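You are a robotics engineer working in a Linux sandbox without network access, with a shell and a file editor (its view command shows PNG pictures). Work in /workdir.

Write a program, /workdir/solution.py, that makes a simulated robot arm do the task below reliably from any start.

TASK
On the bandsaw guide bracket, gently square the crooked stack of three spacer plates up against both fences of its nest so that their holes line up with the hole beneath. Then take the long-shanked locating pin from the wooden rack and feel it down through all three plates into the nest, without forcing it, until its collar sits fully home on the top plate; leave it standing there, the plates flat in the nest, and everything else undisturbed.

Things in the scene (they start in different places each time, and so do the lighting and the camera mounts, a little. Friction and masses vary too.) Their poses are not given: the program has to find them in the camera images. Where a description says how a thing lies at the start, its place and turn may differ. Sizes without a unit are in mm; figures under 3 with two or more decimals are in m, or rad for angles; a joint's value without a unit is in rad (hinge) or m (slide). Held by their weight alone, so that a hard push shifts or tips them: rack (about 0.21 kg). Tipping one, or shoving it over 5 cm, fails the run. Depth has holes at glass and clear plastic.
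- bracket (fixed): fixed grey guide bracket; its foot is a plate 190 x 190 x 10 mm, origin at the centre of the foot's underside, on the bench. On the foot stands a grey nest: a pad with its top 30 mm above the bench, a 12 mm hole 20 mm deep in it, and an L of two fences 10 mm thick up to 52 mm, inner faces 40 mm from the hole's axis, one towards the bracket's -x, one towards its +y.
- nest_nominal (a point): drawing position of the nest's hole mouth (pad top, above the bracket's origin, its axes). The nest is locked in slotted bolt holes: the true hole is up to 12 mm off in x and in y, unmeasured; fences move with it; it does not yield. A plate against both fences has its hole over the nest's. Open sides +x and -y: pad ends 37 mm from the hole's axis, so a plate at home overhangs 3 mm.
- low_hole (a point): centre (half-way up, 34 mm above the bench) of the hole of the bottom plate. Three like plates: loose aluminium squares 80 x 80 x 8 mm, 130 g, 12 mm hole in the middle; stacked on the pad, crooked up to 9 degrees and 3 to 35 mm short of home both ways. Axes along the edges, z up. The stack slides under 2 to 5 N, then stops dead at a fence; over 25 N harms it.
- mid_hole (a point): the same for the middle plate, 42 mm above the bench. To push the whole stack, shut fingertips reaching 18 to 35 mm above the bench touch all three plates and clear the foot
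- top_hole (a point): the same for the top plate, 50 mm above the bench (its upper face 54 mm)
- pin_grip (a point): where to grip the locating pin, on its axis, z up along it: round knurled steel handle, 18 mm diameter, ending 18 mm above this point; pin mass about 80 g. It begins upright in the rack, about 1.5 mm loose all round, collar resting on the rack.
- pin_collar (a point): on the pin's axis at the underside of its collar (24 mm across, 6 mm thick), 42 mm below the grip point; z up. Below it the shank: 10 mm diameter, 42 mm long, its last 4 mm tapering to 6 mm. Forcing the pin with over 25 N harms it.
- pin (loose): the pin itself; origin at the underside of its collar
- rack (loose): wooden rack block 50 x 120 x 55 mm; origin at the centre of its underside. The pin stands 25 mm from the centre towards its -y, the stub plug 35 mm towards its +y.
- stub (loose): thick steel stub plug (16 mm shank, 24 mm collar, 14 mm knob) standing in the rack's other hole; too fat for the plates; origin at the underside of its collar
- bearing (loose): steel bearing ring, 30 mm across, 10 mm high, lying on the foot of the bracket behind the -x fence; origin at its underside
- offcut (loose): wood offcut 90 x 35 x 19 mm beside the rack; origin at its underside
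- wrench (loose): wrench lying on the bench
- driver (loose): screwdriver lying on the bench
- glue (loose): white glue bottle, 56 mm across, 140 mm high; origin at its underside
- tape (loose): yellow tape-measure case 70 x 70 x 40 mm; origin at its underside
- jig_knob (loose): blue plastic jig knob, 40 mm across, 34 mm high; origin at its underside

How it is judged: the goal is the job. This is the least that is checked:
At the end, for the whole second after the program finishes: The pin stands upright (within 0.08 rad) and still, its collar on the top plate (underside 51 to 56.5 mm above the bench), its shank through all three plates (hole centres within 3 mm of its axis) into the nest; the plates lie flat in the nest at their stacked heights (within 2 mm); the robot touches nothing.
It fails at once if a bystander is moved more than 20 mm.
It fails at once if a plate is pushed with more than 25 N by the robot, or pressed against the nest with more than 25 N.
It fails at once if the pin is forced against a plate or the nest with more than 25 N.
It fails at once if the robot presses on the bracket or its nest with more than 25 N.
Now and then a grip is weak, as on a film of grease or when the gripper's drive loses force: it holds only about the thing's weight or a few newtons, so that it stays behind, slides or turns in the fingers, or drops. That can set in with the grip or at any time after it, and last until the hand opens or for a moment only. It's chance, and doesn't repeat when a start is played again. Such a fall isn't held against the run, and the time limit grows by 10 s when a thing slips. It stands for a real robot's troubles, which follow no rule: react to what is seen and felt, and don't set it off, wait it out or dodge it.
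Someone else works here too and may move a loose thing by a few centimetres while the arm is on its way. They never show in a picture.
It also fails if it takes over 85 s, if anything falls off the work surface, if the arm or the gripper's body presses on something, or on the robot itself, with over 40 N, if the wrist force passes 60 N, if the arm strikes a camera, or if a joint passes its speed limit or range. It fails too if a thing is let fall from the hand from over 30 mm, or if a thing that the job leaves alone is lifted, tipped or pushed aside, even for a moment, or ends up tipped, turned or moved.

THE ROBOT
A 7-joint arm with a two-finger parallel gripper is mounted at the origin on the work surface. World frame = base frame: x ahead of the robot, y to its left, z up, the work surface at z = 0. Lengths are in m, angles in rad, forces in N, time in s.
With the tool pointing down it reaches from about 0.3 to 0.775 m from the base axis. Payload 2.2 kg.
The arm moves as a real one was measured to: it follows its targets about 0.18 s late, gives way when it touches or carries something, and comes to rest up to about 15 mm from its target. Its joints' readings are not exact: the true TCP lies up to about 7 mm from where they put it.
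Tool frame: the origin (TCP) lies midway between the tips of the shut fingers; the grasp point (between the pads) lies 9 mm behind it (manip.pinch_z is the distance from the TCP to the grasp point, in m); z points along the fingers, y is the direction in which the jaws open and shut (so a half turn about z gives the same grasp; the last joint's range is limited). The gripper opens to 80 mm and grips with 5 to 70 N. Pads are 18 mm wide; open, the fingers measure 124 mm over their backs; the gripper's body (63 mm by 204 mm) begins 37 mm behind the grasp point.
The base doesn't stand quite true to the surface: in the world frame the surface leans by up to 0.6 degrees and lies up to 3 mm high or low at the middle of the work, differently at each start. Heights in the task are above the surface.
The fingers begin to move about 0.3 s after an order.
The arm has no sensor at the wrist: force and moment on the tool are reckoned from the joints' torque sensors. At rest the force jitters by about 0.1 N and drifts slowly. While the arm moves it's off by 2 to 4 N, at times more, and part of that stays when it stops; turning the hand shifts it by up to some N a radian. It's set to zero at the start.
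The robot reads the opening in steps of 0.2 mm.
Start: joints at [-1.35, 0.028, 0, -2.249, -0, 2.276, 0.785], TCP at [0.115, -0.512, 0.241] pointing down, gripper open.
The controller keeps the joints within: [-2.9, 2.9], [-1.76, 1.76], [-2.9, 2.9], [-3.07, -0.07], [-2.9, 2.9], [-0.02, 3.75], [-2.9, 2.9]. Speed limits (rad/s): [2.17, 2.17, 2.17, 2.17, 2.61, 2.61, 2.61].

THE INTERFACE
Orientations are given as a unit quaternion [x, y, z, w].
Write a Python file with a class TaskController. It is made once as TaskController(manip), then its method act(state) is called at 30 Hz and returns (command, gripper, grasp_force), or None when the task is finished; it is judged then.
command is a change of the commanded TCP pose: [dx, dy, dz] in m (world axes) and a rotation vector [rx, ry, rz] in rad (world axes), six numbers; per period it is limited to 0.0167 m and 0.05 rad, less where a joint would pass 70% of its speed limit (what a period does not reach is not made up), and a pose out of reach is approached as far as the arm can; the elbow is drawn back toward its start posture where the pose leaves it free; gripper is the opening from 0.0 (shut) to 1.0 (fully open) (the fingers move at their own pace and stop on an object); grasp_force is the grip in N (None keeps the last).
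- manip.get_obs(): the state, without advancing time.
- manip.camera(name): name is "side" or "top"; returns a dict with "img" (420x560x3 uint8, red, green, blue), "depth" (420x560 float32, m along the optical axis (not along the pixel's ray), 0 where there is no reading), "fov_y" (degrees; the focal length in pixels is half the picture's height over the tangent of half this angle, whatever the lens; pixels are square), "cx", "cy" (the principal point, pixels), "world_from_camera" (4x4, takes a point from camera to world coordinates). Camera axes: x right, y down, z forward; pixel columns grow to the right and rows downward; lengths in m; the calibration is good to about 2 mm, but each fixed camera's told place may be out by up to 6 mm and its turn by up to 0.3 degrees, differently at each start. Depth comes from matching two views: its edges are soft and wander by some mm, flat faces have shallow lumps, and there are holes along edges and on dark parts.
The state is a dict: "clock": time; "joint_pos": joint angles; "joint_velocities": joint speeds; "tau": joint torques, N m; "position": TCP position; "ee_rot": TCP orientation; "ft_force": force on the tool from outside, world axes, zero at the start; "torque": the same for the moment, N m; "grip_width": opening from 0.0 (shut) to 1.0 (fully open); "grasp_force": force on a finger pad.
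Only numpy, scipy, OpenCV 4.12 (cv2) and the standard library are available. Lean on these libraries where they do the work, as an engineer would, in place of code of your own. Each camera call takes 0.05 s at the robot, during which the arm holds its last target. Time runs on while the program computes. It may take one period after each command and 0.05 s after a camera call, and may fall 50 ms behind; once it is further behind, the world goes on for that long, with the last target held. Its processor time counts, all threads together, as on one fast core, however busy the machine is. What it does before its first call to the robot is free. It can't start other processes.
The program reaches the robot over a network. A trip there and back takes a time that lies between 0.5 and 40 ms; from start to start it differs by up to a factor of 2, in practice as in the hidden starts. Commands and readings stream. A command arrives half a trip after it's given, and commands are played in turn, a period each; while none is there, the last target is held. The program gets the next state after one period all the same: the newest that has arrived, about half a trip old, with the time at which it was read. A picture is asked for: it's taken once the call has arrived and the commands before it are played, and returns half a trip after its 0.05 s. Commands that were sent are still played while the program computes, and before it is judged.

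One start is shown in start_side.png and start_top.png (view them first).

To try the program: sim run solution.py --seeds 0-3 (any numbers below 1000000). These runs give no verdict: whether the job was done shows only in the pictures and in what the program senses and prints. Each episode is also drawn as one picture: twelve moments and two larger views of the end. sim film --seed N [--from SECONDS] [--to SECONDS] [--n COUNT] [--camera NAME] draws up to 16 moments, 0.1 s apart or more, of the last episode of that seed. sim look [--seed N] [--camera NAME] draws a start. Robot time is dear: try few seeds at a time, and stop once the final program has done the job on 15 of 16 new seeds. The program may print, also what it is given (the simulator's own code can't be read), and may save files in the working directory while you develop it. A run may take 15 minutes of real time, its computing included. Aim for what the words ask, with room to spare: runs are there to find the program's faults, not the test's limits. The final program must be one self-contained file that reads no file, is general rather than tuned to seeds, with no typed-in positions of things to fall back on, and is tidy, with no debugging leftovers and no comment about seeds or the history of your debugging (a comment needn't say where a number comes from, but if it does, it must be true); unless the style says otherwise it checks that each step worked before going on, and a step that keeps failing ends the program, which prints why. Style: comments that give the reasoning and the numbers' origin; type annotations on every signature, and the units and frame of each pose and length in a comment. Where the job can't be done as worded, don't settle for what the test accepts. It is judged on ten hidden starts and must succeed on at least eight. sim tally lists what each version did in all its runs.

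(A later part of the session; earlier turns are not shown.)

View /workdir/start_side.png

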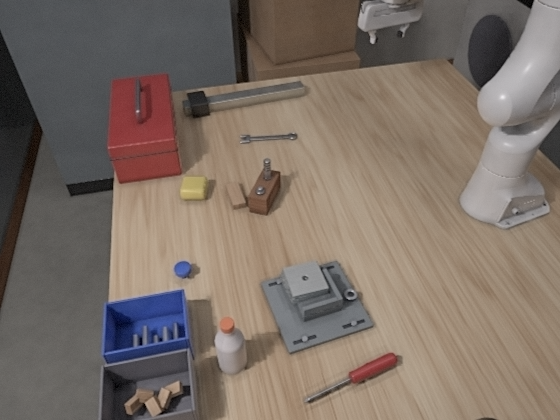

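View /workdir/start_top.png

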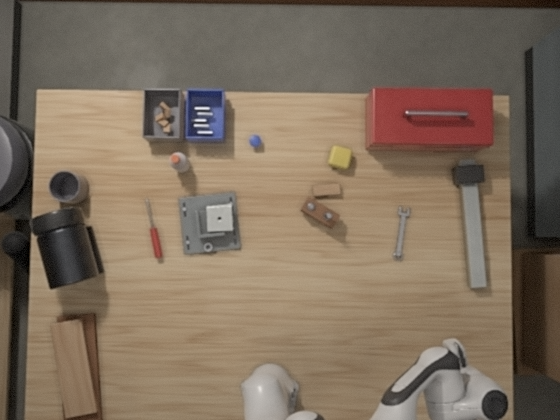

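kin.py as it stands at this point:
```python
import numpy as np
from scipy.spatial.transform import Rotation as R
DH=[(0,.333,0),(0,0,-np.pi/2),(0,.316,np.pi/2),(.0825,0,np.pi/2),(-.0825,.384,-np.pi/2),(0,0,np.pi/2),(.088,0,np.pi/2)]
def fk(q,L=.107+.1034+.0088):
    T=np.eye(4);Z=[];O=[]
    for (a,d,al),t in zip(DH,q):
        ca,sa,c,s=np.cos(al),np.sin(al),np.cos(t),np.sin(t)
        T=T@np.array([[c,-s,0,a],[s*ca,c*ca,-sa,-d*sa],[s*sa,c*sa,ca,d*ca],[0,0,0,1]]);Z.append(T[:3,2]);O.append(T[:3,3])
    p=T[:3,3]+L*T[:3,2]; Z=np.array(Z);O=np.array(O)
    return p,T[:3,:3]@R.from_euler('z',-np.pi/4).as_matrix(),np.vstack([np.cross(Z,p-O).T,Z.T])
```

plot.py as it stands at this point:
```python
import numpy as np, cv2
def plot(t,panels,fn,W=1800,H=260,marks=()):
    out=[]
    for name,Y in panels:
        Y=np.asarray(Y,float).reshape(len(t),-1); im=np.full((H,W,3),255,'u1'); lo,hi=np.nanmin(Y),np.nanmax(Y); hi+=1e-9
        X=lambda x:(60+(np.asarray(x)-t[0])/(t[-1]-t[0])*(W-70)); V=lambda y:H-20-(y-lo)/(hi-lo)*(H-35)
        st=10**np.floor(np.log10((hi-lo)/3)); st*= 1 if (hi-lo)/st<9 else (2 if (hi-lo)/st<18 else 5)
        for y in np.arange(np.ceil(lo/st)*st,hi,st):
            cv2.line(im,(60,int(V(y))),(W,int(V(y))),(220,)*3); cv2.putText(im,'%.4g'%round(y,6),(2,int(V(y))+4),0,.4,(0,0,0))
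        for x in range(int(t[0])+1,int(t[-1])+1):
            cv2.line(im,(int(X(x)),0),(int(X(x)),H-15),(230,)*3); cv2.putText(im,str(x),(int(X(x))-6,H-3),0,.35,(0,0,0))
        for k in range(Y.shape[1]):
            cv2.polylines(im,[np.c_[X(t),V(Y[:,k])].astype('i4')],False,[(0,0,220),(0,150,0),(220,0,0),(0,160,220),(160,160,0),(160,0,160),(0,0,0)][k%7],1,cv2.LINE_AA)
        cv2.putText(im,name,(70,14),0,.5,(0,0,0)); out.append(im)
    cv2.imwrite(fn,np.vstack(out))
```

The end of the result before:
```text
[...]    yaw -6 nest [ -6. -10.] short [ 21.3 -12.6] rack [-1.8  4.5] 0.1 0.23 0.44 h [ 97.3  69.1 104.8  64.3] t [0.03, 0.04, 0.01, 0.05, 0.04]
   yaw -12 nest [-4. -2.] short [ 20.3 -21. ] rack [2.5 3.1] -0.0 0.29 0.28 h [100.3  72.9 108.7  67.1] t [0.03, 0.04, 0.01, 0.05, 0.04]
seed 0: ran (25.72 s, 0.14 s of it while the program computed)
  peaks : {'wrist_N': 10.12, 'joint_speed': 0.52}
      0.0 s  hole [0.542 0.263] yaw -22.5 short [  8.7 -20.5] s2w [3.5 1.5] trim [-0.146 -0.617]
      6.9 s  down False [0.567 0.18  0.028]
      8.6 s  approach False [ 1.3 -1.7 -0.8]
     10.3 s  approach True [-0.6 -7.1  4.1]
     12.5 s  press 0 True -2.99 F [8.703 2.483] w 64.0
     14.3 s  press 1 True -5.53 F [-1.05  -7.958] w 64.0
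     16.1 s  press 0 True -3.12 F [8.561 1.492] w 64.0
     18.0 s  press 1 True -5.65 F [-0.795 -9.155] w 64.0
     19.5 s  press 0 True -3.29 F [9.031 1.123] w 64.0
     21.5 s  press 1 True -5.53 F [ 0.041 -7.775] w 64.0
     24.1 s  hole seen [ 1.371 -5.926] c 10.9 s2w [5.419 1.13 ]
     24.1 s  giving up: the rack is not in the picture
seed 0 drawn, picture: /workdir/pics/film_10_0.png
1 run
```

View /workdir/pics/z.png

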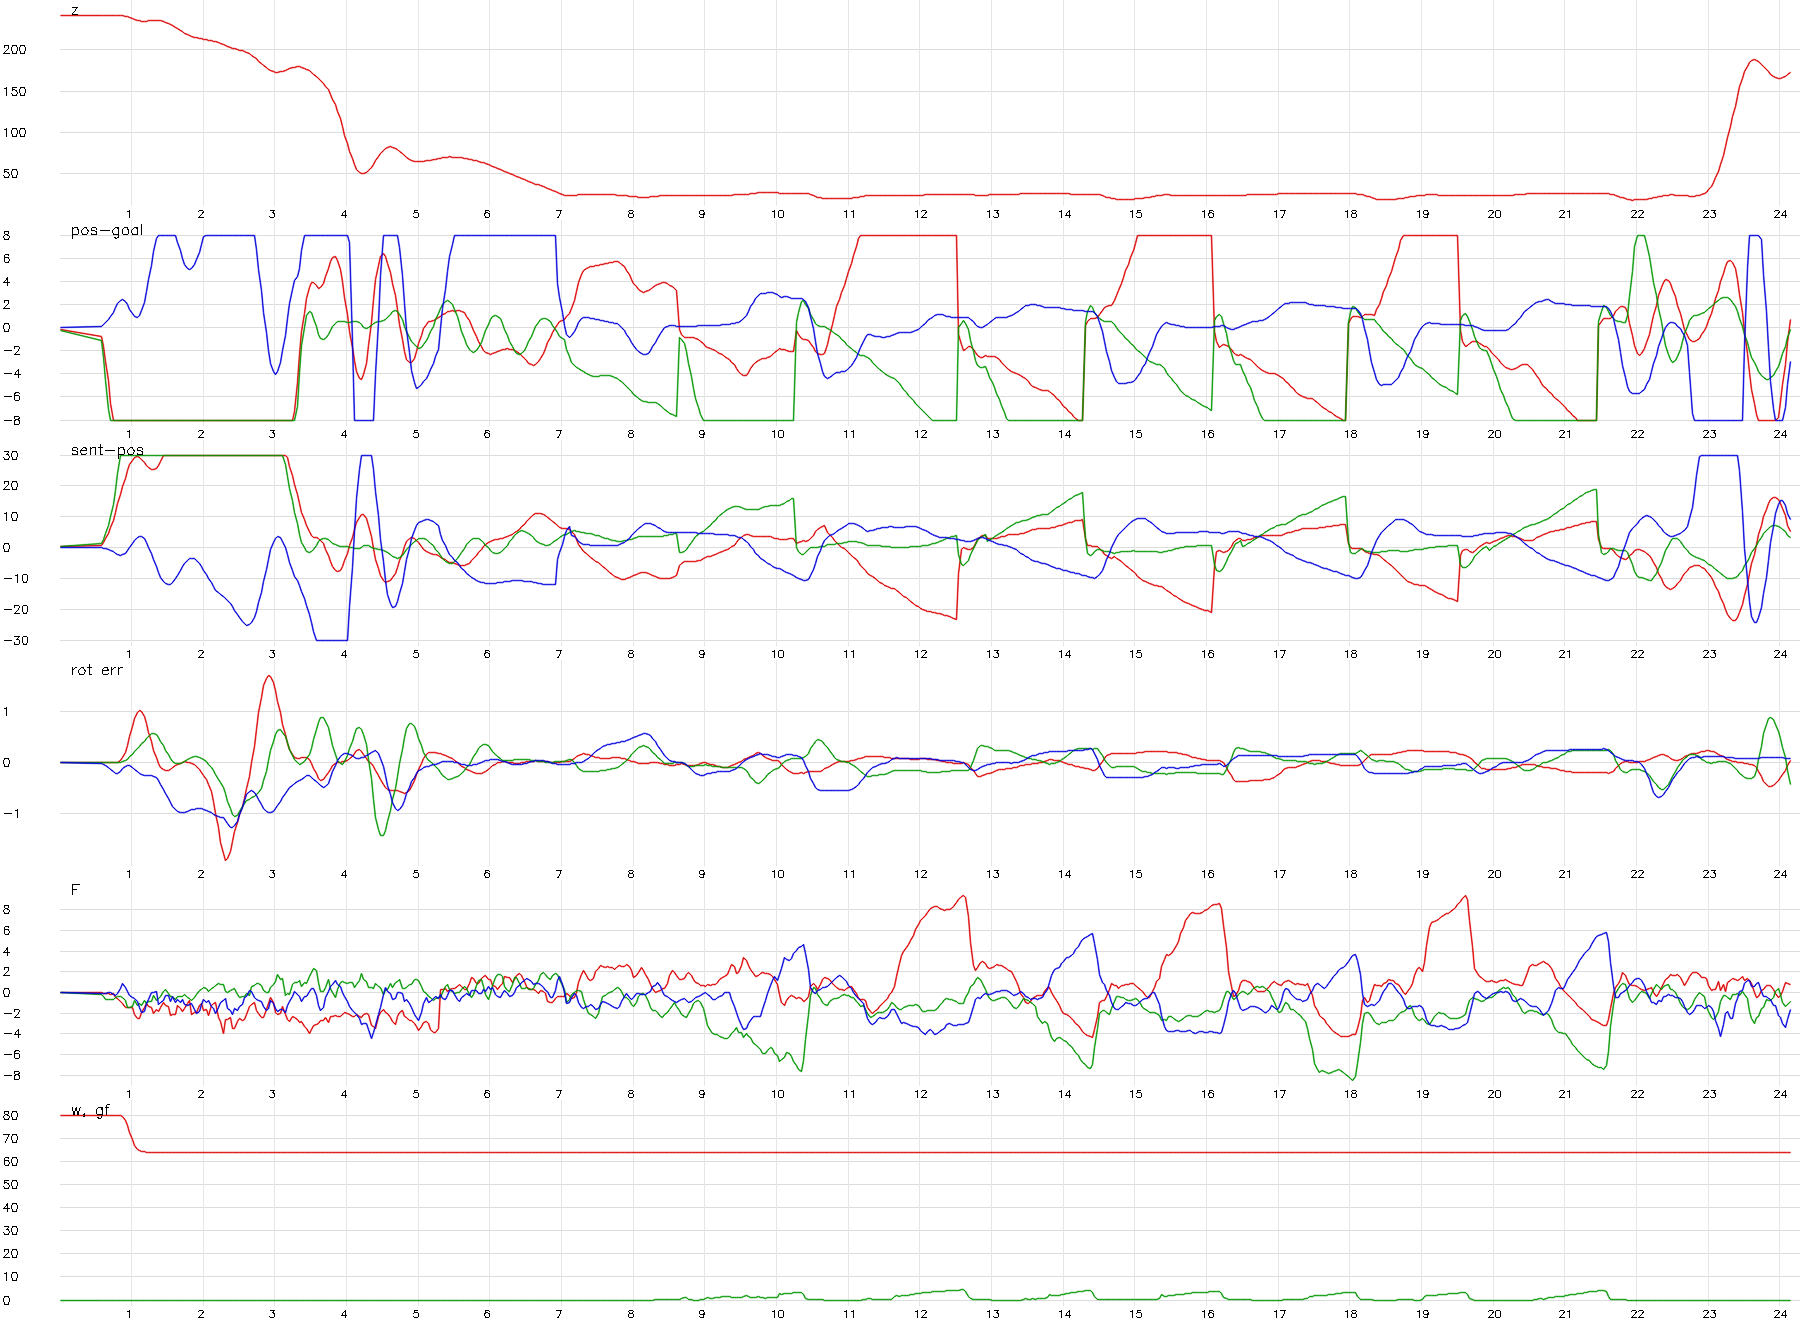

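```bash
cd /workdir; cat > model.py <<'E'
# offline stand-in for the arm: joint impedance + Coulomb friction, fitted to my own logs
import numpy as np
from kin import *
from collections import deque
MASS=[4.97,.65,3.23,3.59,1.23,1.67,1.7]; COM=[(0,0,-.05),(0,-.03,0),(.027,.039,-.066),(-.053,.104,.027),(-.012,.041,-.038),(.06,-.014,-.01),(0,0,.11)]
def inertia(q):
    T=np.eye(4);Z=[];O=[];M=np.zeros((7,7))
    for i,((a,d,al),t) in enumerate(zip(DH,q)):
        ca,sa,c,s=np.cos(al),np.sin(al),np.cos(t),np.sin(t)
        T=T@np.array([[c,-s,0,a],[s*ca,c*ca,-sa,-d*sa],[s*sa,c*sa,ca,d*ca],[0,0,0,1]]);Z.append(T[:3,2]);O.append(T[:3,3])
        p=T[:3,:3]@COM[i]+T[:3,3]; Jv=np.cross(np.array(Z),p-np.array(O)); Jw=np.array(Z)
        M[:i+1,:i+1]+=MASS[i]*Jv@Jv.T+.012*Jw@Jw.T
    return M
KQ=np.diag([40,30,50,25,35,25,10.]);DQ=np.diag([4,6,5,5,3,2,1.])
Q0=np.array([-1.35,.028,0,-2.249,0,2.276,.785])
class Sim:
    def __init__(s,q,P):
        s.P=P;s.q=q.copy();s.v=np.zeros(7);s.qd=q.copy();s.h=deque([q.copy()]*8,maxlen=8);s.fr=np.zeros(7)
    def step(s,p,r):
        P=s.P
        for it in range(2):
            pp,rr,J=fk(s.qd);Ji=np.linalg.pinv(J)
            s.qd=s.qd+Ji@np.r_[p-pp,R.from_matrix(r@rr.T).as_rotvec()]+(it==0)*.012*(np.eye(7)-Ji@J)@(Q0-s.qd)
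        s.h.appendleft(s.qd)
        _,_,J=fk(s.q,.107); K=KQ+J.T@np.diag([P[0]*400]*3+[15]*3)@J; D=P[1]*(DQ+J.T@np.diag([37]*3+[2]*3)@J); M=inertia(s.q)+P[2]*np.eye(7)
        n=3;h=1/30/n;A=np.linalg.inv(M+h*D)*h
        for k in range(n):
            d=P[3]+1-(k+1)/n;i=int(d);qd=s.h[i]*(1-d+i)+s.h[i+1]*(d-i)
            v=s.v+A@(K@(qd-s.q)-D@s.v+s.fr)
            for it in range(6):
                for j in range(7):
                    f=min(max(s.fr[j]-v[j]/A[j,j],-P[4+j]),P[4+j]);v=v+A[:,j]*(f-s.fr[j]);s.fr[j]=f
            s.v=v;s.q=s.q+h*v
        return fk(s.q)[:2]
if __name__=='__main__':
    import pickle; from scipy.optimize import least_squares; from plot import plot
    L,_=pickle.load(open('data/dyn.pkl','rb'))
    L2=[l for l in pickle.load(open('data/run0.pkl','rb'))[0] if l['clock']<7]
    def run(P):
        s=Sim(L[0]['joint_pos'],P);o=[]
        for a,b in zip(L[:-1],L[1:]):
            p,r=s.step(a['cp'],R.from_quat(a['cr']).as_matrix());o.append(np.r_[p-b['position'],.2*(R.from_matrix(r)*R.from_quat(b['ee_rot']).inv()).as_rotvec()])
        s=Sim(L2[0]['joint_pos'],P)
        for a,b in zip(L2[:-1],L2[1:]):
            p,r=s.step(a['sent'],R.from_quat(a['grot']).as_matrix());o.append(np.r_[p-b['position'],0,0,0])
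        return np.array(o)*1e3
    f=least_squares(lambda P:run(P).ravel(),[1,1,.15,2,1,1.2,.8,1.2,.6,.5,.5],bounds=([.3,.3,.01,0]+[0]*7,[3,3,1,5]+[4]*7),diff_step=.02,max_nfev=14,loss='soft_l1')
    print(f.x.round(2));np.save('P.npy',f.x);o=run(f.x);print(o.std(0));plot(np.arange(len(o))/30,[('res',o[:,:3]),('r',o[:,3:])],'pics/z.png')
E
time OMP_NUM_THREADS=1 python3 model.py
```

View /workdir/pics/film_10_0.png

```text
[1.03 1.24 0.01 2.21 0.19 0.92 0.44 1.06 1.19 0.37 0.47]
[1.07866809 1.74296915 1.61693562 1.27898977 0.56283035 1.62087022]

real	2m21.169s
user	2m20.848s
sys	0m0.084s
```

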